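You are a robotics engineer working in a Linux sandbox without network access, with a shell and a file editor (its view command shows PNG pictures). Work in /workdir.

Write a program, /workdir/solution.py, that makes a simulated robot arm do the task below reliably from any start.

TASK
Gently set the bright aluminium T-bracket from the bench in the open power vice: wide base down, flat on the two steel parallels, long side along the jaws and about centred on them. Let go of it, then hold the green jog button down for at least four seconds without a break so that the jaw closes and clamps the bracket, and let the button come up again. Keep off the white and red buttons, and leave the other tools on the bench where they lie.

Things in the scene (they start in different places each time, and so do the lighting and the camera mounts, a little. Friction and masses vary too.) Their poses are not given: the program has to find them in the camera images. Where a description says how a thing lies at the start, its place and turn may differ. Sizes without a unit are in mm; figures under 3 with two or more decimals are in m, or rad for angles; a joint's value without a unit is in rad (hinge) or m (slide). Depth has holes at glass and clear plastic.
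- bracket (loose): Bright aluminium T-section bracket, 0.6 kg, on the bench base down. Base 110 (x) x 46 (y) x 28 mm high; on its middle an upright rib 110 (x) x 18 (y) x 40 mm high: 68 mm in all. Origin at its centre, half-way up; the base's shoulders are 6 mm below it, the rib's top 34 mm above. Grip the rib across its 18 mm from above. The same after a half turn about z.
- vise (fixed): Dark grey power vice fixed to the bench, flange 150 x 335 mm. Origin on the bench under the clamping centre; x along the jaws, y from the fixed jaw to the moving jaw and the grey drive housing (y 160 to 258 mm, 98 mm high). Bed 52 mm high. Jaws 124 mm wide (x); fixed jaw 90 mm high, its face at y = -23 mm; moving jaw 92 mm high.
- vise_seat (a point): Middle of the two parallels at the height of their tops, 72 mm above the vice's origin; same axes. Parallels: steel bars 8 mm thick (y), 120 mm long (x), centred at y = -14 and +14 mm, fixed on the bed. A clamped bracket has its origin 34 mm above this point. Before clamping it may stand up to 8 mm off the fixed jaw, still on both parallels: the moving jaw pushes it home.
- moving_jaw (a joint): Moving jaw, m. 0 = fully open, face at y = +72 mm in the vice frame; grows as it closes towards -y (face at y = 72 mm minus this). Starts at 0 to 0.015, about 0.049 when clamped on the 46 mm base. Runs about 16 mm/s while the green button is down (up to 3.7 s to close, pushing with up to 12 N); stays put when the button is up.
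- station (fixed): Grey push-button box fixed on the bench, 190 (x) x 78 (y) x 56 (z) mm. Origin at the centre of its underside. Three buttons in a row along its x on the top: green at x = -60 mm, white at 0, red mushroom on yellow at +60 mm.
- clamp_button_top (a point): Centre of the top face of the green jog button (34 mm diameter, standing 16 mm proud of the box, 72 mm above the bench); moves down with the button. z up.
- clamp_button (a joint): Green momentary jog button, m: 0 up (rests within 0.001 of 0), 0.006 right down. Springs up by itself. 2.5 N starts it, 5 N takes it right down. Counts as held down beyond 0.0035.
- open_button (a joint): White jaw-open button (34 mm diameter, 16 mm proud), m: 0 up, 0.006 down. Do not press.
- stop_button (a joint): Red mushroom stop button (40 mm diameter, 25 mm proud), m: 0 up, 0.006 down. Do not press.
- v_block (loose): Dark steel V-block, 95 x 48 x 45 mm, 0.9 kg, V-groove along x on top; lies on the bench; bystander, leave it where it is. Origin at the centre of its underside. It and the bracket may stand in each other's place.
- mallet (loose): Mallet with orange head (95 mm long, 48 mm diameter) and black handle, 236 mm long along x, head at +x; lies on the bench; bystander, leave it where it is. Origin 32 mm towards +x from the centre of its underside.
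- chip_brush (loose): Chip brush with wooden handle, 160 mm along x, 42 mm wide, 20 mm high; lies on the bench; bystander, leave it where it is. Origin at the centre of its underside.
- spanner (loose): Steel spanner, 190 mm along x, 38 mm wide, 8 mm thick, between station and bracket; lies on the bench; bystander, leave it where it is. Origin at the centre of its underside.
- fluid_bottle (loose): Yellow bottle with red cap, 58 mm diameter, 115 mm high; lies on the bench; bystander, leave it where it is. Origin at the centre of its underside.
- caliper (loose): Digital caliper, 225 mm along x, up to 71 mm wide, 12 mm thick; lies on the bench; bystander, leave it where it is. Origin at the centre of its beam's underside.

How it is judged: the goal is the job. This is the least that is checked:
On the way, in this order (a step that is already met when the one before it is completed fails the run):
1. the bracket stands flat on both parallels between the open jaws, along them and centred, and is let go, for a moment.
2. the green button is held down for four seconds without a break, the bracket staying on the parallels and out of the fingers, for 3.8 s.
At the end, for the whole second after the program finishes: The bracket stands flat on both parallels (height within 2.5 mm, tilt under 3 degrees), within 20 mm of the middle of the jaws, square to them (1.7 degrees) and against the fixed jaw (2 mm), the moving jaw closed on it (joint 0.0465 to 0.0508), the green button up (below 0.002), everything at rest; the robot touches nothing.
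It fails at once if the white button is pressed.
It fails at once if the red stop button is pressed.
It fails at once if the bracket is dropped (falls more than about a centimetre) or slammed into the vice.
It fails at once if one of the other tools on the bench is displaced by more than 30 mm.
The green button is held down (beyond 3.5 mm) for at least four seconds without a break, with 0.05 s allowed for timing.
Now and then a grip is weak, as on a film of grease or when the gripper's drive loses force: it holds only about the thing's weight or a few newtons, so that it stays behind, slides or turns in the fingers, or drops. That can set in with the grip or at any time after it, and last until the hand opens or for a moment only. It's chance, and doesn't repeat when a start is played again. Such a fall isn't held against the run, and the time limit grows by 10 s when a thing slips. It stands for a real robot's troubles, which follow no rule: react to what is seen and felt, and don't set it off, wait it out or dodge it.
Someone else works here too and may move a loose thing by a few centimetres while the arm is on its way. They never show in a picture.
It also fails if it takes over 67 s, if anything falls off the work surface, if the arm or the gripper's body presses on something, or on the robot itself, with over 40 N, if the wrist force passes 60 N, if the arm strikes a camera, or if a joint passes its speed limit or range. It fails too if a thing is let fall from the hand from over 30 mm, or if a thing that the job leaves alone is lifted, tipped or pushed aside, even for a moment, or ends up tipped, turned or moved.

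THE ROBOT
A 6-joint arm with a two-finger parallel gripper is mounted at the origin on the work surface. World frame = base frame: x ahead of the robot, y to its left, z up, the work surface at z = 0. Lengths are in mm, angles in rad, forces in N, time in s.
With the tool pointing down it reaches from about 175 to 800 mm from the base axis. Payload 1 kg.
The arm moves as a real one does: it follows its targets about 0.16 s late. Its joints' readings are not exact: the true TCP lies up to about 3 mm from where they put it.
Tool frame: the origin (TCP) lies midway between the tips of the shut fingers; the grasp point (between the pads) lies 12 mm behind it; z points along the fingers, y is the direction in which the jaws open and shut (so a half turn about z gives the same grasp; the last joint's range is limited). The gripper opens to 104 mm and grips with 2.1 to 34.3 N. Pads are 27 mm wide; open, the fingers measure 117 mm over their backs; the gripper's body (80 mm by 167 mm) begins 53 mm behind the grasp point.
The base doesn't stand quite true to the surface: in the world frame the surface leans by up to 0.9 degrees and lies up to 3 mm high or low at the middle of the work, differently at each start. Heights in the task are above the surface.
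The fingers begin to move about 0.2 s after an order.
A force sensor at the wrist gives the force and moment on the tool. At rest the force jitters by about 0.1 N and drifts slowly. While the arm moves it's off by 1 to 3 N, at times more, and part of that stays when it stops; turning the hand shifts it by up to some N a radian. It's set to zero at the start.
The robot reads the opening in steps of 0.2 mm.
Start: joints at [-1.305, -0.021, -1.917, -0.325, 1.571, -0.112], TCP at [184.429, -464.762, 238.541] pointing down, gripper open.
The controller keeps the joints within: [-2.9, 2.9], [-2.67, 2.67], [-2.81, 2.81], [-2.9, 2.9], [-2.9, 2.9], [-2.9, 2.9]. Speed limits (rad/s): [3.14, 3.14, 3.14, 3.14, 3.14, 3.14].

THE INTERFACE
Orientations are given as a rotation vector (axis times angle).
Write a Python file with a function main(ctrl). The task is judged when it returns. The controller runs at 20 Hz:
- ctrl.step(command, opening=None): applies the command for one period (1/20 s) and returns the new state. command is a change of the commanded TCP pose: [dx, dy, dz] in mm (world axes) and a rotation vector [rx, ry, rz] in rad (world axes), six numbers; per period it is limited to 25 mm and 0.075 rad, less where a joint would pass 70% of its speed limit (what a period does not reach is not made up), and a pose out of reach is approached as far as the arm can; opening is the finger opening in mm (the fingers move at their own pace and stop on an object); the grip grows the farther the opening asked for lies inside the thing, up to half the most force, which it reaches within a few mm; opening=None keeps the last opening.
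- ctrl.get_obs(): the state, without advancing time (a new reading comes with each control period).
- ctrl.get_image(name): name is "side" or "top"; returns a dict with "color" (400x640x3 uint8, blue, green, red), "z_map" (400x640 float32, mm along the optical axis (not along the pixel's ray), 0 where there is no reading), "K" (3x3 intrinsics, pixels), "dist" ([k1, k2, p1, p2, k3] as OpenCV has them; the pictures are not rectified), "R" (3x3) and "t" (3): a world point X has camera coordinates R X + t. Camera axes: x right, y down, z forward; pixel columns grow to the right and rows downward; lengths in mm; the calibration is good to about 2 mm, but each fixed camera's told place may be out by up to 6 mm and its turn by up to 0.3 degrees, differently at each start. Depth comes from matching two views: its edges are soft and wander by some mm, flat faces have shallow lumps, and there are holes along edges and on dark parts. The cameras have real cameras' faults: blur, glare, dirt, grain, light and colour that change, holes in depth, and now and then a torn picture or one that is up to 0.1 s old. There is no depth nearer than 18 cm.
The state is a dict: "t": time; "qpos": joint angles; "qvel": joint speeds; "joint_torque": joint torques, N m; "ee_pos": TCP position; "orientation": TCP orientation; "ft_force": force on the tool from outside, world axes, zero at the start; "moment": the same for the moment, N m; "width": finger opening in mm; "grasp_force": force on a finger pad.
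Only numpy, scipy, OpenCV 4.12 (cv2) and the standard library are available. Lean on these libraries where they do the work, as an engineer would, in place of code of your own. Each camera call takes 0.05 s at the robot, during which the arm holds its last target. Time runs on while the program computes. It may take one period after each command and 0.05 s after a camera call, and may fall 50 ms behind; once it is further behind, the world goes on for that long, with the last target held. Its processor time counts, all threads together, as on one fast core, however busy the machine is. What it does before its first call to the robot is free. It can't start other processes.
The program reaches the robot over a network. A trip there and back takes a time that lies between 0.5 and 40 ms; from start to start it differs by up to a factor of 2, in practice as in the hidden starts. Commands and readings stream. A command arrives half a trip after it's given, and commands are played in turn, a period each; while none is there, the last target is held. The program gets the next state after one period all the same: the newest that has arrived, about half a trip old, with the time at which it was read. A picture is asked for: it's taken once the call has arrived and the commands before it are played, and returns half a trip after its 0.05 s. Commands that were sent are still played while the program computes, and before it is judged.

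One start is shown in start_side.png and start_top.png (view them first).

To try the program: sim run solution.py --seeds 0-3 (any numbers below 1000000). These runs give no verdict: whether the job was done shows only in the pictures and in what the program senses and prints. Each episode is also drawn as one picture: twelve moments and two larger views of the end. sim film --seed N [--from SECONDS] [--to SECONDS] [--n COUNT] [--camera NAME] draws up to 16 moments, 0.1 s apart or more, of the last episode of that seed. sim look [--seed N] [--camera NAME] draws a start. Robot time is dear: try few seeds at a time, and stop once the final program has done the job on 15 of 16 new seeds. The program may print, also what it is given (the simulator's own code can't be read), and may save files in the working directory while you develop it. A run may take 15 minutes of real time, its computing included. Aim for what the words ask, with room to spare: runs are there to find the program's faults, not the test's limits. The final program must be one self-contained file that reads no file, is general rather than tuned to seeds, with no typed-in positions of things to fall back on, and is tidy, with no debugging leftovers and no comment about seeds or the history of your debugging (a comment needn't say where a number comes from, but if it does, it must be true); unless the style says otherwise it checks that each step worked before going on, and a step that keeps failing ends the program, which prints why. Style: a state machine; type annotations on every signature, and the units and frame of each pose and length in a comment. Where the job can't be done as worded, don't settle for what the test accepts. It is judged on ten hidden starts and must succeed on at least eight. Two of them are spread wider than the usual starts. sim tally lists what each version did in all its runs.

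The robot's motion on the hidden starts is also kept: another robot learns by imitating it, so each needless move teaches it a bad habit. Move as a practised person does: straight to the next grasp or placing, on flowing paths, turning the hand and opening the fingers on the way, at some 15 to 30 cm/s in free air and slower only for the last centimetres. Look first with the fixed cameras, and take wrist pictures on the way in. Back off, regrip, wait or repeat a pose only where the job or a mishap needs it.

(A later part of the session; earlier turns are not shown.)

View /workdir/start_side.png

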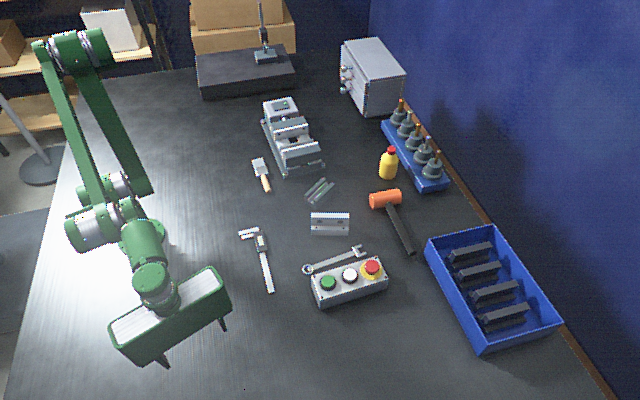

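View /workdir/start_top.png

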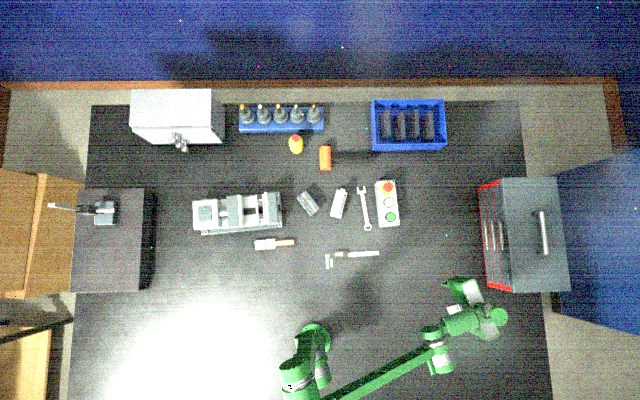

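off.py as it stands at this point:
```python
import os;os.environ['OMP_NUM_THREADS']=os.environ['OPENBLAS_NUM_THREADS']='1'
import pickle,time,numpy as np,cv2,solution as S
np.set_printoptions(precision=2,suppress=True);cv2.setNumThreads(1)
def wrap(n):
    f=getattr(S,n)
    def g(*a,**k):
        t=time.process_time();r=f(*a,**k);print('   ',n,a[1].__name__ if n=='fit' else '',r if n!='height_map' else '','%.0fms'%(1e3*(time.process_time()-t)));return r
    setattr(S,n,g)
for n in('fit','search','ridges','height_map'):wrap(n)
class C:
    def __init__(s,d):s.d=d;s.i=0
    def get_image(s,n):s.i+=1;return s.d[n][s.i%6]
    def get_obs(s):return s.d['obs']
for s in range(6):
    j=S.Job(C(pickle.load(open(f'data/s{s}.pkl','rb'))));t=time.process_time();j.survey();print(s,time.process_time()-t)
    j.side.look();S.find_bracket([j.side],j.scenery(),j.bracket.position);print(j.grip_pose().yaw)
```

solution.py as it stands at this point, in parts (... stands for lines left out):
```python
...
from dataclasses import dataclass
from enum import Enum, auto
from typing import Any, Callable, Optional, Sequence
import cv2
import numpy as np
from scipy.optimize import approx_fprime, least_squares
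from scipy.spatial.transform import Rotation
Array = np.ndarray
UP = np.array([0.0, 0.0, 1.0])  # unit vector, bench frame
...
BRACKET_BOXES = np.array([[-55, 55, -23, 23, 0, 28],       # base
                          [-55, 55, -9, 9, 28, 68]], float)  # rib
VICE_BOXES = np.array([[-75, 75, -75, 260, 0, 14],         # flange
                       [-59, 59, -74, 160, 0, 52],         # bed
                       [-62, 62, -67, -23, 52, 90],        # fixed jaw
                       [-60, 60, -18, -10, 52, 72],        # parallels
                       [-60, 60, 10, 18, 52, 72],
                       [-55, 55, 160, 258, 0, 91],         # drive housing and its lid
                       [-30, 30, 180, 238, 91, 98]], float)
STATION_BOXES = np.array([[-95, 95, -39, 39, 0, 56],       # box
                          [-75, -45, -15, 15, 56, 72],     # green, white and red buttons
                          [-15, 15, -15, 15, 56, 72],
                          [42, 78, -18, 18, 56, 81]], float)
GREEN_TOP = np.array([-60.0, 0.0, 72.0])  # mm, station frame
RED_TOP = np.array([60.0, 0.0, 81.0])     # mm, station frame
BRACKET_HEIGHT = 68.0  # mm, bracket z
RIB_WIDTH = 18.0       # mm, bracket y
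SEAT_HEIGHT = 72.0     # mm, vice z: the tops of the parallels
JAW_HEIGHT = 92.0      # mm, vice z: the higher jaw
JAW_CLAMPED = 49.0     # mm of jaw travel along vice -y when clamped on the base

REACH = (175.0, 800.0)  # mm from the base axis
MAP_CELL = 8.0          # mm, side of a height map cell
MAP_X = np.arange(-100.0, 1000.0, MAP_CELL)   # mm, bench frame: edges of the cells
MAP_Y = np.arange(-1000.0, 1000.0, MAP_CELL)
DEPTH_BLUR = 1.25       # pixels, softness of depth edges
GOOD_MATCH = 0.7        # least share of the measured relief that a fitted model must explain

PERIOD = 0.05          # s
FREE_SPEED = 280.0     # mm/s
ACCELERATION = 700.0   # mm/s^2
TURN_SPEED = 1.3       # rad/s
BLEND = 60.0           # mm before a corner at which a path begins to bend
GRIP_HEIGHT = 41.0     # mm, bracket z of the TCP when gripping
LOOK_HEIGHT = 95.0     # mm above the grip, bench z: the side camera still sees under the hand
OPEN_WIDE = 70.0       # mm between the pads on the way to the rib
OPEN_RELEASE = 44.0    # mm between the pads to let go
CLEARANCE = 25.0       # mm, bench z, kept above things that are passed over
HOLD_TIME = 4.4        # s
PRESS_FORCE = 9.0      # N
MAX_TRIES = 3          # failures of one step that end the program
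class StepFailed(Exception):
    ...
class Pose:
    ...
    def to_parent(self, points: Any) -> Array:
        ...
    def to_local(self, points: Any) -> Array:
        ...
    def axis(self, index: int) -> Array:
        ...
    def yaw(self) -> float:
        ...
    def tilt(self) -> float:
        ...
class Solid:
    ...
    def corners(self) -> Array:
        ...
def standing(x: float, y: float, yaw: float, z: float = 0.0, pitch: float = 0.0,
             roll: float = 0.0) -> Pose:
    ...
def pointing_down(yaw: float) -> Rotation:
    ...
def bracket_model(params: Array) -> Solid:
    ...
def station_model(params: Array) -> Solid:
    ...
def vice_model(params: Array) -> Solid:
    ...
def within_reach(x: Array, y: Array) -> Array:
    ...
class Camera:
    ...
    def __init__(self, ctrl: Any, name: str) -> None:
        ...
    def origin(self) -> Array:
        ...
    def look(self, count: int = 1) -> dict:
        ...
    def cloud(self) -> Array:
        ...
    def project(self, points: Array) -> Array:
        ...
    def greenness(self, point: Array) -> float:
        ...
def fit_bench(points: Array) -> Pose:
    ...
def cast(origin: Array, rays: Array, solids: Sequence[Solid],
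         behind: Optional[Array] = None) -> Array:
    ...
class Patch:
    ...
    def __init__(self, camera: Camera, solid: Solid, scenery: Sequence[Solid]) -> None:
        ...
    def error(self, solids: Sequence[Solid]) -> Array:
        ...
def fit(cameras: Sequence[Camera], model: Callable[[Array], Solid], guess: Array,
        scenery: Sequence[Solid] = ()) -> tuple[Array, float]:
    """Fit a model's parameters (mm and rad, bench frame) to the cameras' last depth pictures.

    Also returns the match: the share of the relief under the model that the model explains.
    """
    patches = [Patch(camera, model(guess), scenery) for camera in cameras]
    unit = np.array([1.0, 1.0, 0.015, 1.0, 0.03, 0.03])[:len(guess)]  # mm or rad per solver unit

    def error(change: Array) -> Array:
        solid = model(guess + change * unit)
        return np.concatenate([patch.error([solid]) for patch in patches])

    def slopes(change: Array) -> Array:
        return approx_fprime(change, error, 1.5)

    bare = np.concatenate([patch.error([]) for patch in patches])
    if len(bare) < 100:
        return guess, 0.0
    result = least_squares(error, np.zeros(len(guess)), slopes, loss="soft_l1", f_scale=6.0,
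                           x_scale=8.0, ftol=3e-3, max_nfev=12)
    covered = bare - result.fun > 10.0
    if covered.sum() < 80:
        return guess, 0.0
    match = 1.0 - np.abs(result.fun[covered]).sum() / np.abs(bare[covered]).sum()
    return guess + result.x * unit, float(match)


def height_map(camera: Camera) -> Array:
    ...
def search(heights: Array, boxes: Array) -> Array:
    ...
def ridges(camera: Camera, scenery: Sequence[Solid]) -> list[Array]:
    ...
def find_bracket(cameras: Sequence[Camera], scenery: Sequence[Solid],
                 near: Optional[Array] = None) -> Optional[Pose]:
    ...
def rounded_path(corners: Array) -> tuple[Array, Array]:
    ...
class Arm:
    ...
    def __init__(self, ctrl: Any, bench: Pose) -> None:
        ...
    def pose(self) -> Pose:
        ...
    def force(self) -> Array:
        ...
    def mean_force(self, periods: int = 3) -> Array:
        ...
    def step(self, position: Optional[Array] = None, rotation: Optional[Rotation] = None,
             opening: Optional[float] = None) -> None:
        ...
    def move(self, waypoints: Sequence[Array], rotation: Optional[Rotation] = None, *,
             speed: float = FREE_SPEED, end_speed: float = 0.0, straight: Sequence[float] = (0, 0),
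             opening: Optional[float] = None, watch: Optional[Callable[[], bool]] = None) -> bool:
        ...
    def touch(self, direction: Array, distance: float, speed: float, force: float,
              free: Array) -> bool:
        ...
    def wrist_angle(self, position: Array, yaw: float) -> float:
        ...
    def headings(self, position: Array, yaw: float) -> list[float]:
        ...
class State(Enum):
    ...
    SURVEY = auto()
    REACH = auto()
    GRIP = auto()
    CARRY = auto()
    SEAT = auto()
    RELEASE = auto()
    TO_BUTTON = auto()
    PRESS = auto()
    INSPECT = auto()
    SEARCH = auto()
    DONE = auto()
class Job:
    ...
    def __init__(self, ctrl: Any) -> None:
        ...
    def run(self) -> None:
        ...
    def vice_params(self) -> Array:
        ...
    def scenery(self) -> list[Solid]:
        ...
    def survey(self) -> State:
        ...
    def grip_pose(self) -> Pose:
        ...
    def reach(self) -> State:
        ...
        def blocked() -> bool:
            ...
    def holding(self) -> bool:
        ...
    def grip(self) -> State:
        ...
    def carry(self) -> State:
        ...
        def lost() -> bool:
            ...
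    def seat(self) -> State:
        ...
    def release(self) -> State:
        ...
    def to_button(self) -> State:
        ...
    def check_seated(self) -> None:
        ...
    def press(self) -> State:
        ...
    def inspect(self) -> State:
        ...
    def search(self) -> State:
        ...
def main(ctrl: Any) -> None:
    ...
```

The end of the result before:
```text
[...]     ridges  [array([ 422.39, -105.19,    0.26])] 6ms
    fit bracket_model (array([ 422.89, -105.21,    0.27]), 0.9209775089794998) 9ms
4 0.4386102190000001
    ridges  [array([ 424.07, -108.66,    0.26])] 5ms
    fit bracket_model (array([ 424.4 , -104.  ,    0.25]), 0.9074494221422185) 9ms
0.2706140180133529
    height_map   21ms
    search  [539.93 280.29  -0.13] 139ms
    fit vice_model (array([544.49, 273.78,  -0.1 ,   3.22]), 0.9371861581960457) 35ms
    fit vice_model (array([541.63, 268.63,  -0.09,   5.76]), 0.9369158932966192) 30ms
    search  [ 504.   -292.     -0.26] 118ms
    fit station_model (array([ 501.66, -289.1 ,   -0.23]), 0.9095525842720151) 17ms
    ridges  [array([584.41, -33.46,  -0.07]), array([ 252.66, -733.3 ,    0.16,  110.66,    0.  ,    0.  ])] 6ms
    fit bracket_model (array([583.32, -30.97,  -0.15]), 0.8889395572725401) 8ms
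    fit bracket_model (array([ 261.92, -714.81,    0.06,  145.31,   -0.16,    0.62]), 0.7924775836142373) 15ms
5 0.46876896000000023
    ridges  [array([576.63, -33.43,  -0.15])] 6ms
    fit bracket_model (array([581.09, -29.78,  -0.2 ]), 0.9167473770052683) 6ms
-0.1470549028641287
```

```bash
cd /workdir; python3 - <<'E'
s=open('solution.py').read()
s=s.replace("""    match = 1.0 - np.abs(result.fun[covered]).sum() / np.abs(bare[covered]).sum()
    return guess + result.x * unit, float(match)""","""    left, relief = (np.minimum(np.abs(part[covered]), 30.0).sum() for part in (result.fun, bare))
    return guess + result.x * unit, float(1.0 - left / relief)""").replace("GOOD_MATCH = 0.7 ","GOOD_MATCH = 0.6 ")
open('solution.py','w').write(s)
E
python3 off.py | grep fit | awk '{print $2,$(NF-1)}' | sort | cut -c1-20 | paste -sd' '
cat > devtail.py <<'E'

# ---- dev logging
import pickle as _p
np.set_printoptions(precision=2,suppress=True,linewidth=150)
_main=main; _L={'log':[],'img':[],'ev':[]}; _cur=['']; _J=[None]
class _C:
    def __init__(s,c):s.c=c
    def get_obs(s):return s.c.get_obs()
    def get_image(s,n):
        im=s.c.get_image(n);_L['img'].append((s.c.get_obs()['t'],n,im));return im
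    def step(s,c,o=None):
        st=s.c.step(c,o);_L['log'].append((_cur[0],np.array(c),o,st));return st
def _w(n):
    f=getattr(Job,n)
    def g(s):
        _J[0]=s;_cur[0]=n;print('%.2f %s'%(s.ctrl.get_obs()['t'],n), (s.vice.to_local(s.arm.pose.position) if n in('release','set_down') else ''));return f(s)
    setattr(Job,n,g)
for _n in State:
    if _n.name!='DONE':_w(_n.name.lower())
_fit=fit
def fit(c,m,g,*a,**k):
    r=_fit(c,m,g,*a,**k)
    x=_J[0].vice.to_local(standing(*r[0]).position) if m is bracket_model and len(g)>3 else ''
    if _cur[0]!='survey' or m is bracket_model:print('     ',[q.name for q in c],m.__name__,r[0],'%.2f'%r[1],x)
    return r
def main(ctrl):
    try:_main(_C(ctrl))
    finally:
        k=int(abs([i for i in _L['img'] if i[1]=='side'][0][2]['t'][0]*1000))
        j=_J[0];_L['vice']=j.vice_params();_L['bench']=(j.arm.bench.position,j.arm.bench.rotation.as_matrix())
        print('log',k);_p.dump(_L,open('/workdir/data/run_%d.pkl'%k,'wb'))
E
cat > plot.py <<'E'
import pickle,sys,numpy as np
np.set_printoptions(precision=2,suppress=True,linewidth=200,floatmode='fixed')
from scipy.spatial.transform import Rotation as R
L=pickle.load(open(f'data/run_{sys.argv[1]}.pkl','rb'))['log'];a,b,k=map(float,sys.argv[2:5])
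c=L[0][3]['ee_pos'].copy();r=R.from_rotvec(L[0][3]['orientation'])
for i,(n,cmd,o,s) in enumerate(L):
    c=c+cmd[:3];r=R.from_rotvec(cmd[3:])*r
    if a<=s['t']<=b and i%k==0:print('%.2f'%s['t'],n[:5],s['ee_pos'].round(1).tolist(),(c-s['ee_pos']).round(1).tolist(),np.degrees((r*R.from_rotvec(s['orientation']).inv()).as_rotvec()).round(1).tolist(),'F',s['ft_force'].round(1).tolist(),(s['moment'][:2]*1000).round().tolist(),'%.1f %.1f'%(s['width'],s['grasp_force']))
E
cat solution.py devtail.py > dev.py; sim run dev.py --seeds 0-1; python3 plot.py 514144 0 14 2 | tr -d ,; ls pics
```

```text
bracket_model 0.4022 bracket_model 0.4464 bracket_model 0.7914 bracket_model 0.7998 bracket_model 0.8006 bracket_model 0.8103 bracket_model 0.8180 bracket_model 0.8206 bracket_model 0.8267 bracket_model 0.8332 bracket_model 0.8399 bracket_model 0.8483 bracket_model 0.8655 bracket_model 0.8679 station_model 0.7913 station_model 0.8261 station_model 0.8269 station_model 0.8384 station_model 0.8489 station_model 0.8522 vice_model 0.7781260 vice_model 0.7833952 vice_model 0.7875573 vice_model 0.7914191 vice_model 0.8113182 vice_model 0.8177560 vice_model 0.8447849 vice_model 0.8514935 vice_model 0.8570880 vice_model 0.8608422 vice_model 0.8617292 vice_model 0.8738056
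seed 0: ran (21.11 s, 0.53 s of it while the program computed)
  peaks (forces smoothed over 0.04 s; joint_speed as a share of its limit): {'wrist_N': 34.95, 'joint_speed': 0.3}
  printed:
    0.00 survey 
          ['top', 'side'] bracket_model [631.78 -71.06   1.34] 0.79 
    0.98 reach 
          ['side'] bracket_model [633.   -68.57   1.34] 0.79 
    4.47 grip 
    5.07 carry 
    7.27 seat 
    10.17 release [  1.06   4.71 114.98]
    10.47 to_button 
          ['top'] bracket_model [453.35 212.9   -0.23  72.87   0.01   0.03] 0.87 [-4.04  4.18 72.87]
    [-4.04  4.18 72.87] [-3.47  3.   -0.01  0.87  0.01  0.03] 0.86777174293464
    13.29 press 
    19.64 inspect 
          ['top'] vice_model [455.93 207.71  -0.23  47.95] 0.86 
    [455.93 207.71  -0.23  47.95] 0.8606328086023928
          ['top'] bracket_model [454.81 209.97  -0.2   74.25  -0.01   0.06] 0.86 [-1.98  1.64 74.25]
    [-1.98  1.64 74.25] [-2.01  0.08  0.02  2.25 -0.01  0.06] 0.8594279247826225
    Done: the bracket is clamped in the vice.
    log 514144
seed 1: ran (21.07 s, 0.51 s of it while the program computed)
  peaks (forces smoothed over 0.04 s; joint_speed as a share of its limit): {'wrist_N': 29.21, 'joint_speed': 0.34}
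  printed:
    0.00 survey 
          ['top', 'side'] bracket_model [ 417.72 -152.96    1.39] 0.82 
    1.03 reach 
          ['side'] bracket_model [ 415.84 -153.5     1.39] 0.82 
    3.83 grip 
    4.48 carry 
    6.68 seat 
    9.93 release [  3.46  -0.76 115.35]
    10.28 to_button 
          ['top'] bracket_model [485.4  148.16  -0.09  70.82   0.02  -0.04] 0.85 [ 2.31  2.73 70.82]
    [ 2.31  2.73 70.82] [ 2.37  0.47  0.02 -1.18  0.02 -0.04] 0.8515705459179115
    13.38 press 
    19.57 inspect 
          ['top'] vice_model [482.36 145.79  -0.1   46.71] 0.85 
    [482.36 145.79  -0.1   46.71] 0.8471366511226543
          ['top'] bracket_model [485.39 146.58  -0.08  71.94   0.03  -0.  ] 0.87 [ 2.47  1.16 71.94]
    [ 2.47  1.16 71.94] [ 2.36 -1.1   0.03 -0.06  0.03 -0.  ] 0.8685972364617573
    Done: the bracket is clamped in the vice.
    log 502515
seed 0 drawn, picture: /workdir/pics/film_8_0.png
seed 1 drawn, picture: /workdir/pics/film_8_1.png
2 run
1.03 reach [184.6 -462.2 235.8] [0.7 0.6 -0.2] [-0.0 0.0 -0.0] F [0.1 0.0 0.1] [2.0 -4.0] 103.8 0.0
1.13 reach [184.6 -462.3 236.0] [5.8 5.1 -1.4] [0.0 -0.0 -0.0] F [0.1 0.2 -0.2] [8.0 1.0] 103.8 0.0
1.23 reach [184.9 -462.2 237.0] [15.9 14.1 -4.8] [0.3 -0.0 0.1] F [-2.1 -1.0 -0.1] [-90.0 174.0] 101.7 0.0
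1.33 reach [192.6 -456.4 236.0] [23.8 21.9 -7.2] [0.4 0.1 -0.4] F [-1.1 -0.1 -0.1] [-17.0 19.0] 79.8 0.0
1.43 reach [205.0 -446.2 233.5] [31.6 29.2 -9.2] [0.4 0.1 -1.3] F [-0.1 -1.0 -0.2] [-20.0 25.0] 71.2 0.0
1.53 reach [221.9 -431.8 229.8] [35.4 32.9 -10.1] [0.4 0.1 -2.3] F [-0.6 0.3 -0.3] [-9.0 27.0] 70.2 0.0
1.63 reach [241.6 -414.9 225.4] [36.5 34.1 -10.4] [0.4 0.1 -3.0] F [0.2 -0.1 0.9] [-0.0 -2.0] 70.0 0.0
1.73 reach [262.2 -397.1 220.9] [36.7 34.4 -10.5] [0.4 0.1 -3.2] F [0.9 0.5 -0.1] [-4.0 -18.0] 70.0 0.0
1.83 reach [283.4 -378.8 216.3] [36.4 34.2 -10.5] [0.4 0.1 -3.3] F [0.5 -0.0 -0.1] [-2.0 -11.0] 70.0 0.0
1.93 reach [304.8 -360.1 212.3] [35.8 33.7 -11.2] [0.5 0.1 -3.4] F [1.5 -0.1 0.4] [-1.0 -23.0] 70.0 0.0
2.03 reach [326.5 -341.2 208.3] [34.9 32.9 -11.8] [0.4 0.3 -3.5] F [1.8 0.2 0.2] [7.0 -18.0] 70.0 0.0
2.13 reach [346.6 -323.5 203.7] [35.5 33.3 -11.9] [0.5 0.1 -3.5] F [0.7 -0.2 0.5] [-9.0 -34.0] 70.0 0.0
2.23 reach [366.8 -304.9 198.3] [36.1 32.8 -11.0] [0.5 0.1 -3.5] F [1.1 0.0 0.3] [-6.0 -37.0] 70.0 0.0
2.33 reach [387.0 -286.3 192.7] [36.7 32.3 -10.1] [0.4 -0.1 -3.5] F [1.7 0.7 0.1] [-13.0 -36.0] 70.0 0.0
2.43 reach [407.6 -268.2 188.1] [36.9 32.3 -10.2] [0.4 -0.1 -3.4] F [1.8 -0.4 -0.8] [-16.0 -48.0] 70.0 0.0
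2.53 reach [428.3 -250.1 183.6] [37.0 32.4 -10.2] [0.4 -0.1 -3.4] F [-0.1 -0.9 0.3] [-26.0 -59.0] 70.0 0.0
2.63 reach [448.9 -232.0 179.0] [37.1 32.4 -10.3] [0.4 -0.1 -3.3] F [1.7 -0.9 0.0] [-26.0 -56.0] 70.0 0.0
2.73 reach [469.6 -213.9 174.5] [37.3 32.4 -10.4] [0.4 -0.1 -3.3] F [2.6 -0.2 -1.1] [-34.0 -67.0] 70.0 0.0
2.83 reach [490.3 -195.8 169.9] [37.4 32.5 -10.5] [0.4 -0.2 -3.3] F [2.4 -0.3 0.0] [-27.0 -67.0] 70.0 0.0
2.93 reach [511.0 -177.8 165.4] [37.5 32.5 -10.5] [0.4 -0.2 -3.3] F [2.5 -0.7 0.1] [-28.0 -81.0] 70.0 0.0
3.03 reach [531.7 -159.7 160.8] [37.6 32.5 -10.6] [0.4 -0.2 -3.3] F [2.8 -1.9 1.1] [-36.0 -81.0] 70.0 0.0
3.13 reach [552.4 -141.6 156.3] [37.7 32.6 -10.7] [0.5 -0.2 -2.8] F [2.3 -1.2 -0.2] [-46.0 -84.0] 70.0 0.0
3.23 reach [573.3 -123.6 151.9] [35.2 30.7 -10.5] [0.5 -0.2 -2.0] F [3.2 -1.9 -0.5] [-44.0 -97.0] 70.0 0.0
3.33 reach [593.1 -106.0 147.5] [28.8 24.8 -9.0] [0.4 -0.2 -1.0] F [3.3 -1.9 -0.6] [-45.0 -103.0] 70.0 0.0
3.43 reach [609.5 -90.9 143.7] [20.5 16.7 -7.1] [0.3 -0.2 -0.4] F [3.0 -1.3 0.6] [-40.0 -108.0] 70.0 0.0
3.62 reach [627.3 -75.3 139.7] [4.9 3.1 -6.4] [0.3 -0.2 -0.0] F [3.0 -1.3 -0.6] [-33.0 -113.0] 70.0 0.0
3.72 reach [630.4 -73.9 138.3] [1.7 1.8 -15.8] [0.4 -0.1 0.0] F [2.8 -1.4 0.2] [-47.0 -107.0] 70.0 0.0
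3.82 reach [632.4 -74.8 133.2] [-0.3 2.8 -28.4] [0.6 0.0 0.1] F [3.7 -1.4 0.7] [-51.0 -106.0] 70.0 0.0
3.92 reach [633.1 -74.9 120.7] [-1.1 3.1 -35.1] [0.6 0.1 0.1] F [3.2 -1.4 -0.3] [-36.0 -96.0] 70.0 0.0
4.02 reach [632.7 -75.0 102.7] [-0.6 3.3 -29.5] [0.6 -0.1 0.2] F [2.6 -0.8 0.2] [-39.0 -105.0] 70.0 0.0
4.12 reach [632.1 -74.9 86.6] [-0.1 3.3 -21.8] [0.6 -0.2 0.2] F [3.2 -2.2 -0.3] [-50.0 -99.0] 70.0 0.0
4.22 reach [632.1 -74.8 75.3] [-0.1 3.3 -18.9] [0.6 -0.1 0.2] F [3.2 -2.0 0.3] [-47.0 -100.0] 70.0 0.0
4.32 reach [632.2 -74.6 66.1] [-0.2 3.1 -18.1] [0.6 -0.1 0.2] F [3.0 -1.4 -0.1] [-55.0 -88.0] 70.0 0.0
4.42 reach [632.1 -74.4 57.4] [-0.1 3.0 -15.5] [0.5 -0.1 0.2] F [2.5 -1.3 0.1] [-48.0 -97.0] 70.0 0.0
4.52 grip [631.7 -74.2 49.6] [0.2 2.7 -8.4] [0.5 -0.2 0.1] F [2.9 -1.5 -0.6] [-60.0 -83.0] 70.0 0.0
4.62 grip [631.6 -74.0 45.4] [0.4 2.6 -4.3] [0.5 -0.2 0.1] F [2.8 -1.8 -0.3] [-51.0 -90.0] 70.0 0.0
4.72 grip [631.8 -74.0 44.5] [0.1 2.6 -3.3] [0.5 -0.1 0.1] F [2.9 -1.5 -0.0] [-57.0 -92.0] 67.9 0.0
4.82 grip [631.9 -74.0 44.3] [0.0 2.6 -3.1] [0.5 -0.1 0.1] F [2.9 -1.5 -0.1] [-59.0 -93.0] 45.7 0.0
4.92 grip [631.8 -74.0 44.1] [0.1 2.5 -2.9] [0.5 -0.1 0.2] F [-4.6 0.2 9.0] [179.0 996.0] 18.0 11.2
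5.02 grip [631.8 -74.0 44.1] [0.1 2.6 -2.9] [0.5 -0.1 -0.2] F [3.1 -1.7 -0.2] [-77.0 -147.0] 17.9 17.1
5.12 carry [631.8 -74.0 44.1] [0.1 2.6 -2.0] [0.5 -0.1 -0.2] F [3.1 -1.7 -0.1] [-85.0 -154.0] 17.9 17.1
5.22 carry [631.8 -74.0 44.1] [0.1 2.5 4.7] [0.5 -0.1 -0.2] F [3.3 -1.8 -0.0] [-99.0 -189.0] 17.9 17.1
5.32 carry [630.0 -73.6 44.3] [1.9 2.0 17.9] [0.4 -0.5 0.1] F [3.9 -1.8 -6.0] [-103.0 -307.0] 17.9 17.1
5.42 carry [626.6 -72.9 48.3] [5.5 1.1 34.1] [0.3 -1.2 0.0] F [2.4 -1.2 -10.2] [-97.0 -65.0] 17.9 17.1
5.52 carry [626.6 -72.9 63.6] [5.5 0.9 45.1] [0.3 -1.2 0.3] F [2.2 -2.1 -7.7] [-91.0 -119.0] 17.9 17.1
5.62 carry [627.3 -73.0 85.4] [3.3 3.4 46.6] [0.3 -1.1 3.0] F [2.5 -0.9 -7.9] [-77.0 -114.0] 17.9 17.1
5.72 carry [627.9 -73.0 110.3] [-1.3 10.1 38.4] [0.4 -0.9 5.8] F [3.5 -2.5 -6.5] [-96.0 -183.0] 17.9 17.1
5.82 carry [625.8 -71.6 131.7] [-5.7 19.6 28.4] [0.4 -0.8 7.8] F [3.3 -2.3 -6.4] [-99.0 -172.0] 17.9 17.1
5.92 carry [621.9 -64.5 148.0] [-11.1 28.3 19.0] [0.5 -0.6 9.2] F [3.4 -1.6 -6.4] [-112.0 -166.0] 17.9 17.1
6.02 carry [615.5 -52.3 159.8] [-17.5 37.7 8.9] [0.6 -0.4 11.3] F [2.5 -1.3 -6.2] [-162.0 -164.0] 17.9 17.1
6.12 carry [605.1 -34.8 165.3] [-20.6 43.0 3.7] [0.6 -0.5 12.7] F [1.8 -0.8 -6.7] [-132.0 -155.0] 17.9 17.1
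6.22 carry [592.2 -13.2 166.7] [-21.2 44.2 2.6] [0.5 -0.6 13.1] F [0.5 -1.9 -6.9] [-46.0 -56.0] 17.9 17.1
6.32 carry [579.0 9.8 167.3] [-21.5 44.1 2.2] [0.5 -0.5 13.2] F [-0.8 -1.1 -6.7] [-47.0 -35.0] 17.9 17.1
6.42 carry [565.6 33.7 167.7] [-21.6 43.0 2.0] [0.5 -0.5 13.1] F [-1.6 0.3 -8.2] [-35.0 -17.0] 17.9 17.1
6.52 carry [552.0 58.3 168.1] [-21.5 41.2 1.9] [0.3 -0.4 13.0] F [-2.5 -0.3 -8.1] [86.0 1.0] 17.9 17.1
6.62 carry [538.5 80.3 168.5] [-21.5 42.1 1.8] [0.5 -0.4 13.0] F [-2.1 0.5 -7.5] [3.0 36.0] 17.9 17.1
6.72 carry [525.1 102.6 168.8] [-21.6 42.6 1.7] [0.5 -0.3 13.0] F [-1.9 -1.2 -6.6] [-77.0 56.0] 17.9 17.1
6.82 carry [511.6 125.7 169.1] [-21.5 42.3 1.6] [0.4 -0.3 12.9] F [-2.9 -0.7 -7.7] [-5.0 67.0] 17.9 17.1
6.92 carry [498.1 148.2 169.4] [-21.3 42.1 -0.4] [0.4 -0.2 11.2] F [-5.1 -0.7 -6.6] [-45.0 91.0] 17.9 17.1
7.02 carry [484.9 171.0 169.1] [-17.7 35.6 -5.6] [0.3 -0.1 6.7] F [-4.8 -1.0 -6.6] [-23.0 129.0] 17.9 17.1
7.12 carry [473.0 191.7 166.2] [-11.2 24.2 -11.4] [-0.0 -0.1 2.9] F [-5.7 0.4 -6.3] [135.0 204.0] 17.9 17.1
7.22 carry [464.5 205.5 160.8] [-4.7 13.7 -16.3] [-0.1 0.0 0.9] F [-6.0 -0.0 -7.3] [96.0 243.0] 17.9 17.1
7.32 seat [460.7 213.0 153.4] [-1.1 6.4 -14.5] [0.0 0.3 0.2] F [-4.9 -0.6 -7.2] [27.0 163.0] 17.9 17.1
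7.42 seat [459.0 215.5 145.6] [0.6 4.0 -11.3] [0.1 0.3 0.1] F [-5.7 -1.0 -7.9] [-35.0 191.0] 17.9 17.1
7.52 seat [459.3 216.1 140.3] [0.4 3.4 -10.8] [0.2 0.4 0.1] F [-4.8 -1.3 -7.5] [-30.0 140.0] 17.9 17.1
7.62 seat [459.7 215.9 135.8] [-0.1 3.7 -10.7] [0.3 0.5 0.1] F [-4.9 -1.6 -7.5] [-107.0 126.0] 17.9 17.1
7.72 seat [459.6 216.3 131.1] [0.0 3.3 -6.8] [0.2 0.5 0.1] F [-4.8 -1.1 -7.7] [-38.0 139.0] 17.9 17.1
7.82 seat [459.3 216.5 128.0] [0.3 3.1 -3.7] [0.2 0.4 0.1] F [-4.9 -1.1 -7.9] [-71.0 151.0] 17.9 17.1
7.92 seat [459.5 216.8 127.3] [-0.0 2.1 -3.0] [0.2 0.5 0.1] F [-5.0 -0.9 -7.4] [-46.0 136.0] 17.9 17.1
8.02 seat [459.5 216.8 127.2] [-0.4 0.5 -2.9] [0.1 0.5 0.1] F [-4.8 -1.6 -7.1] [-50.0 122.0] 17.9 17.1
8.12 seat [458.8 216.4 126.3] [-0.0 -0.5 -2.1] [0.1 0.4 0.1] F [-5.1 -1.1 -7.3] [-31.0 141.0] 17.9 17.1
8.22 seat [458.3 214.8 125.6] [0.2 -0.4 -1.3] [0.2 0.3 0.1] F [-5.2 -1.5 -7.5] [-79.0 145.0] 17.9 17.1
8.32 seat [458.2 213.3 126.0] [-0.1 -0.3 -1.7] [0.2 0.4 0.1] F [-5.0 -1.3 -7.3] [-52.0 131.0] 17.9 17.1
8.42 seat [458.0 211.7 126.4] [-0.2 -0.2 -2.2] [0.2 0.4 0.1] F [-5.0 -1.3 -7.3] [-52.0 144.0] 17.9 17.1
8.52 seat [457.8 210.1 126.6] [-0.3 -0.1 -2.4] [0.1 0.5 0.1] F [-5.1 -1.2 -7.6] [-54.0 142.0] 17.9 17.1
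8.62 seat [457.5 208.6 126.8] [-0.3 -0.0 -2.6] [0.1 0.5 0.1] F [-5.0 -1.8 -7.5] [-62.0 136.0] 17.9 17.1
8.72 seat [457.1 207.8 126.9] [-0.3 -0.6 -2.8] [-0.0 0.5 0.1] F [-4.8 -1.3 -7.0] [-32.0 134.0] 17.9 17.1
8.82 seat [456.6 207.4 127.2] [-0.2 -1.8 -3.1] [-0.3 0.4 0.0] F [-4.4 1.1 -8.2] [454.0 -2.0] 17.9 17.2
8.92 seat [456.3 207.2 127.7] [1.1 6.0 -3.4] [-0.4 0.5 -0.1] F [-3.6 3.2 -8.0] [954.0 -155.0] 17.9 17.2
9.02 seat [456.2 207.4 127.7] [1.2 5.8 -3.4] [-0.2 0.6 0.0] F [-3.9 2.4 -7.4] [768.0 -98.0] 17.9 17.2
9.12 seat [456.4 208.0 127.2] [1.0 5.2 -3.5] [0.2 0.5 0.2] F [-4.9 -0.3 -7.3] [219.0 88.0] 17.9 17.2
9.22 seat [456.7 208.2 126.4] [0.7 5.0 -3.9] [0.4 0.5 0.3] F [-5.0 -1.6 -7.4] [-17.0 117.0] 17.9 17.1
9.32 seat [456.8 208.3 125.3] [0.6 5.0 -4.0] [0.4 0.4 0.3] F [-5.1 -1.4 -7.8] [-39.0 175.0] 17.9 17.1
9.42 seat [457.3 208.7 124.5] [0.1 4.5 -4.4] [0.4 0.5 0.3] F [-4.9 -1.5 -7.4] [-44.0 153.0] 17.9 17.1
9.52 seat [457.5 209.7 123.8] [-0.1 3.5 -4.8] [0.3 0.5 0.2] F [-5.1 -1.4 -7.7] [-31.0 142.0] 17.9 17.1
9.62 seat [457.9 210.2 123.1] [-0.5 3.1 -5.4] [0.2 0.6 0.2] F [-4.7 -1.6 -7.4] [-73.0 137.0] 17.9 17.1
9.72 seat [458.3 210.7 122.4] [-0.9 2.5 -5.9] [0.1 0.6 0.1] F [-5.1 -1.5 -7.4] [-40.0 135.0] 17.9 17.1
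9.82 seat [458.1 210.8 121.0] [-0.7 2.5 -5.7] [0.1 0.6 0.1] F [-4.8 -1.5 -7.6] [-55.0 145.0] 17.9 17.1
9.92 seat [457.6 210.8 119.4] [-0.3 2.5 -5.2] [0.1 0.5 0.1] F [-5.1 -1.3 -7.5] [-59.0 150.0] 17.9 17.1
10.02 seat [457.6 210.8 118.2] [-0.3 2.5 -5.3] [0.1 0.6 0.1] F [-6.3 -2.0 -4.4] [-188.0 552.0] 17.9 17.2
10.12 seat [458.4 211.2 118.2] [-1.1 2.1 -6.5] [0.0 0.7 0.1] F [-5.5 -1.9 -2.3] [-175.0 600.0] 17.9 17.2
10.22 relea [459.1 211.4 118.2] [-0.5 2.8 -3.6] [0.0 0.9 0.3] F [-6.3 -2.0 1.4] [-296.0 685.0] 17.9 17.2
10.32 relea [459.1 211.4 118.2] [-0.5 2.8 -3.6] [0.0 0.8 0.3] F [-5.5 -2.0 0.7] [-241.0 471.0] 17.9 17.2
10.42 relea [459.1 212.0 118.2] [-0.4 2.2 -3.6] [-0.1 0.7 0.3] F [-5.1 -1.4 0.3] [-30.0 168.0] 19.9 0.0
10.52 to_bu [458.8 212.3 118.0] [-0.1 1.9 -2.5] [-0.0 0.6 0.2] F [-4.9 -1.4 -0.0] [-43.0 170.0] 38.9 0.0
10.62 to_bu [458.7 211.8 117.8] [0.0 2.3 4.5] [0.1 0.5 0.2] F [-4.9 -1.5 0.1] [-36.0 163.0] 43.4 0.0
10.72 to_bu [458.0 211.5 119.7] [0.8 2.5 16.1] [0.2 0.3 0.2] F [-4.9 -1.8 0.1] [-57.0 164.0] 43.9 0.0
10.82 to_bu [458.1 211.6 128.7] [0.7 2.2 23.7] [0.2 0.3 0.1] F [-5.3 -2.2 -0.6] [-46.0 156.0] 43.9 0.0
10.92 to_bu [458.6 211.8 143.1] [0.0 0.0 19.9] [0.1 0.4 0.1] F [-4.3 -1.9 -0.2] [-31.0 160.0] 43.9 0.0
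11.02 to_bu [458.7 211.8 156.7] [-0.8 -8.7 13.1] [-0.0 0.5 0.1] F [-4.6 -1.6 0.4] [-41.0 153.0] 43.9 0.0
11.12 to_bu [458.1 207.2 166.3] [-1.7 -21.0 7.3] [-0.1 0.5 0.0] F [-5.4 -1.5 -0.1] [-18.0 165.0] 43.9 0.0
11.22 to_bu [458.3 195.6 174.0] [-4.0 -33.6 -0.3] [-0.1 0.7 0.0] F [-5.5 -0.2 -0.6] [-0.0 146.0] 43.9 0.0
11.32 to_bu [456.8 176.5 176.9] [-4.9 -41.8 -5.4] [-0.0 0.7 0.1] F [-5.6 -1.7 0.3] [-26.0 162.0] 43.9 0.0
11.42 to_bu [454.8 152.0 176.5] [-5.3 -44.6 -7.3] [0.0 0.6 0.1] F [-5.0 -2.4 -1.0] [-31.0 164.0] 42.0 0.0
11.52 to_bu [452.4 125.2 174.6] [-5.3 -45.2 -7.7] [0.1 0.6 0.0] F [-5.1 -1.7 -0.8] [-30.0 167.0] 19.8 0.0
11.62 to_bu [450.1 97.4 172.4] [-5.5 -44.8 -7.9] [0.2 0.6 0.0] F [-5.5 -2.0 0.1] [-32.0 171.0] 2.6 0.0
11.72 to_bu [447.7 70.0 170.0] [-5.5 -44.7 -7.9] [0.3 0.6 -0.0] F [-5.2 -2.2 0.3] [-42.0 162.0] 0.5 0.0
11.82 to_bu [445.3 42.7 167.7] [-5.5 -44.7 -7.9] [0.3 0.6 -0.1] F [-5.6 -2.1 0.2] [-36.0 163.0] 0.5 0.0
11.92 to_bu [442.9 15.3 165.4] [-5.5 -44.7 -7.9] [0.3 0.6 -0.1] F [-4.0 -1.8 0.6] [-30.0 159.0] 0.5 0.0
12.02 to_bu [440.4 -12.1 163.0] [-5.4 -44.7 -7.9] [0.3 0.5 -0.1] F [-5.0 -2.0 -0.7] [-45.0 170.0] 0.5 0.0
12.12 to_bu [438.0 -39.4 161.3] [-5.4 -44.7 -8.5] [0.3 0.6 -0.1] F [-4.6 -1.7 0.2] [-43.0 164.0] 0.5 0.0
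12.22 to_bu [435.6 -66.8 159.4] [-5.5 -44.7 -8.9] [0.3 0.7 -0.1] F [-4.8 -1.9 0.7] [-35.0 159.0] 0.5 0.0
12.32 to_bu [432.0 -93.7 155.7] [-4.3 -45.1 -7.6] [0.3 0.5 -0.1] F [-4.8 -1.2 -0.6] [-36.0 168.0] 0.5 0.0
12.42 to_bu [429.4 -120.9 153.2] [-4.1 -45.3 -7.4] [0.3 0.5 -0.1] F [-5.9 -0.3 -0.1] [-36.0 168.0] 0.5 0.0
12.52 to_bu [427.0 -148.2 150.9] [-4.1 -45.3 -7.4] [0.3 0.4 -0.1] F [-5.2 -0.4 -0.3] [-41.0 163.0] 0.5 0.0
12.62 to_bu [424.5 -175.5 148.6] [-4.1 -45.4 -7.5] [0.3 0.4 -0.1] F [-5.3 -1.0 0.7] [-40.0 166.0] 0.5 0.0
12.72 to_bu [422.1 -202.8 146.3] [-3.9 -43.0 -10.0] [0.3 0.4 -0.1] F [-5.5 -2.0 -0.3] [-42.0 163.0] 0.5 0.0
12.82 to_bu [419.8 -229.5 143.2] [-3.1 -33.7 -16.2] [0.3 0.5 -0.1] F [-5.4 -2.0 -0.2] [-54.0 165.0] 0.5 0.0
12.92 to_bu [416.8 -253.1 136.9] [-1.1 -21.1 -23.0] [0.3 0.5 0.2] F [-5.1 -2.2 -0.1] [-64.0 171.0] 0.5 0.0
13.02 to_bu [415.2 -268.9 126.8] [-0.1 -10.7 -28.3] [0.3 0.5 0.2] F [-4.5 -2.6 -0.0] [-63.0 159.0] 0.5 0.0
13.12 to_bu [414.4 -279.0 113.5] [0.7 -1.6 -25.1] [0.3 0.5 0.2] F [-5.4 -1.4 -0.1] [-57.0 171.0] 0.5 0.0
13.22 to_bu [414.3 -283.9 101.7] [0.7 3.3 -16.7] [0.4 0.5 0.2] F [-5.1 -1.9 0.0] [-55.0 171.0] 0.5 0.0
13.39 press [414.3 -284.8 90.6] [0.7 4.2 -5.6] [0.2 0.5 0.2] F [-4.7 -1.5 -0.1] [-40.0 165.0] 0.5 0.0
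13.49 press [414.7 -284.4 89.2] [0.4 3.7 -6.2] [0.2 0.5 0.1] F [-5.4 -1.3 -0.0] [-43.0 177.0] 0.5 0.0
13.59 press [415.3 -283.3 87.7] [-0.3 2.7 -6.7] [0.2 0.5 0.0] F [-5.0 -1.5 -0.2] [-39.0 168.0] 0.5 0.0
13.69 press [415.9 -282.1 85.5] [-0.9 1.5 -6.5] [0.1 0.6 -0.0] F [-4.9 -1.2 0.2] [-42.0 172.0] 0.5 0.0
13.79 press [415.5 -282.4 83.4] [-0.5 1.8 -6.4] [0.1 0.5 -0.0] F [-5.2 -1.8 0.1] [-41.0 156.0] 0.5 0.0
13.89 press [415.8 -281.9 81.3] [-0.8 1.3 -6.3] [0.0 0.6 -0.0] F [-4.8 -1.3 -0.2] [-18.0 150.0] 0.5 0.0
13.99 press [415.5 -282.2 79.2] [-0.5 1.7 -6.2] [0.1 0.6 0.0] F [-5.2 -1.5 0.5] [-40.0 164.0] 0.5 0.0
film_8_0.png
film_8_1.png
```

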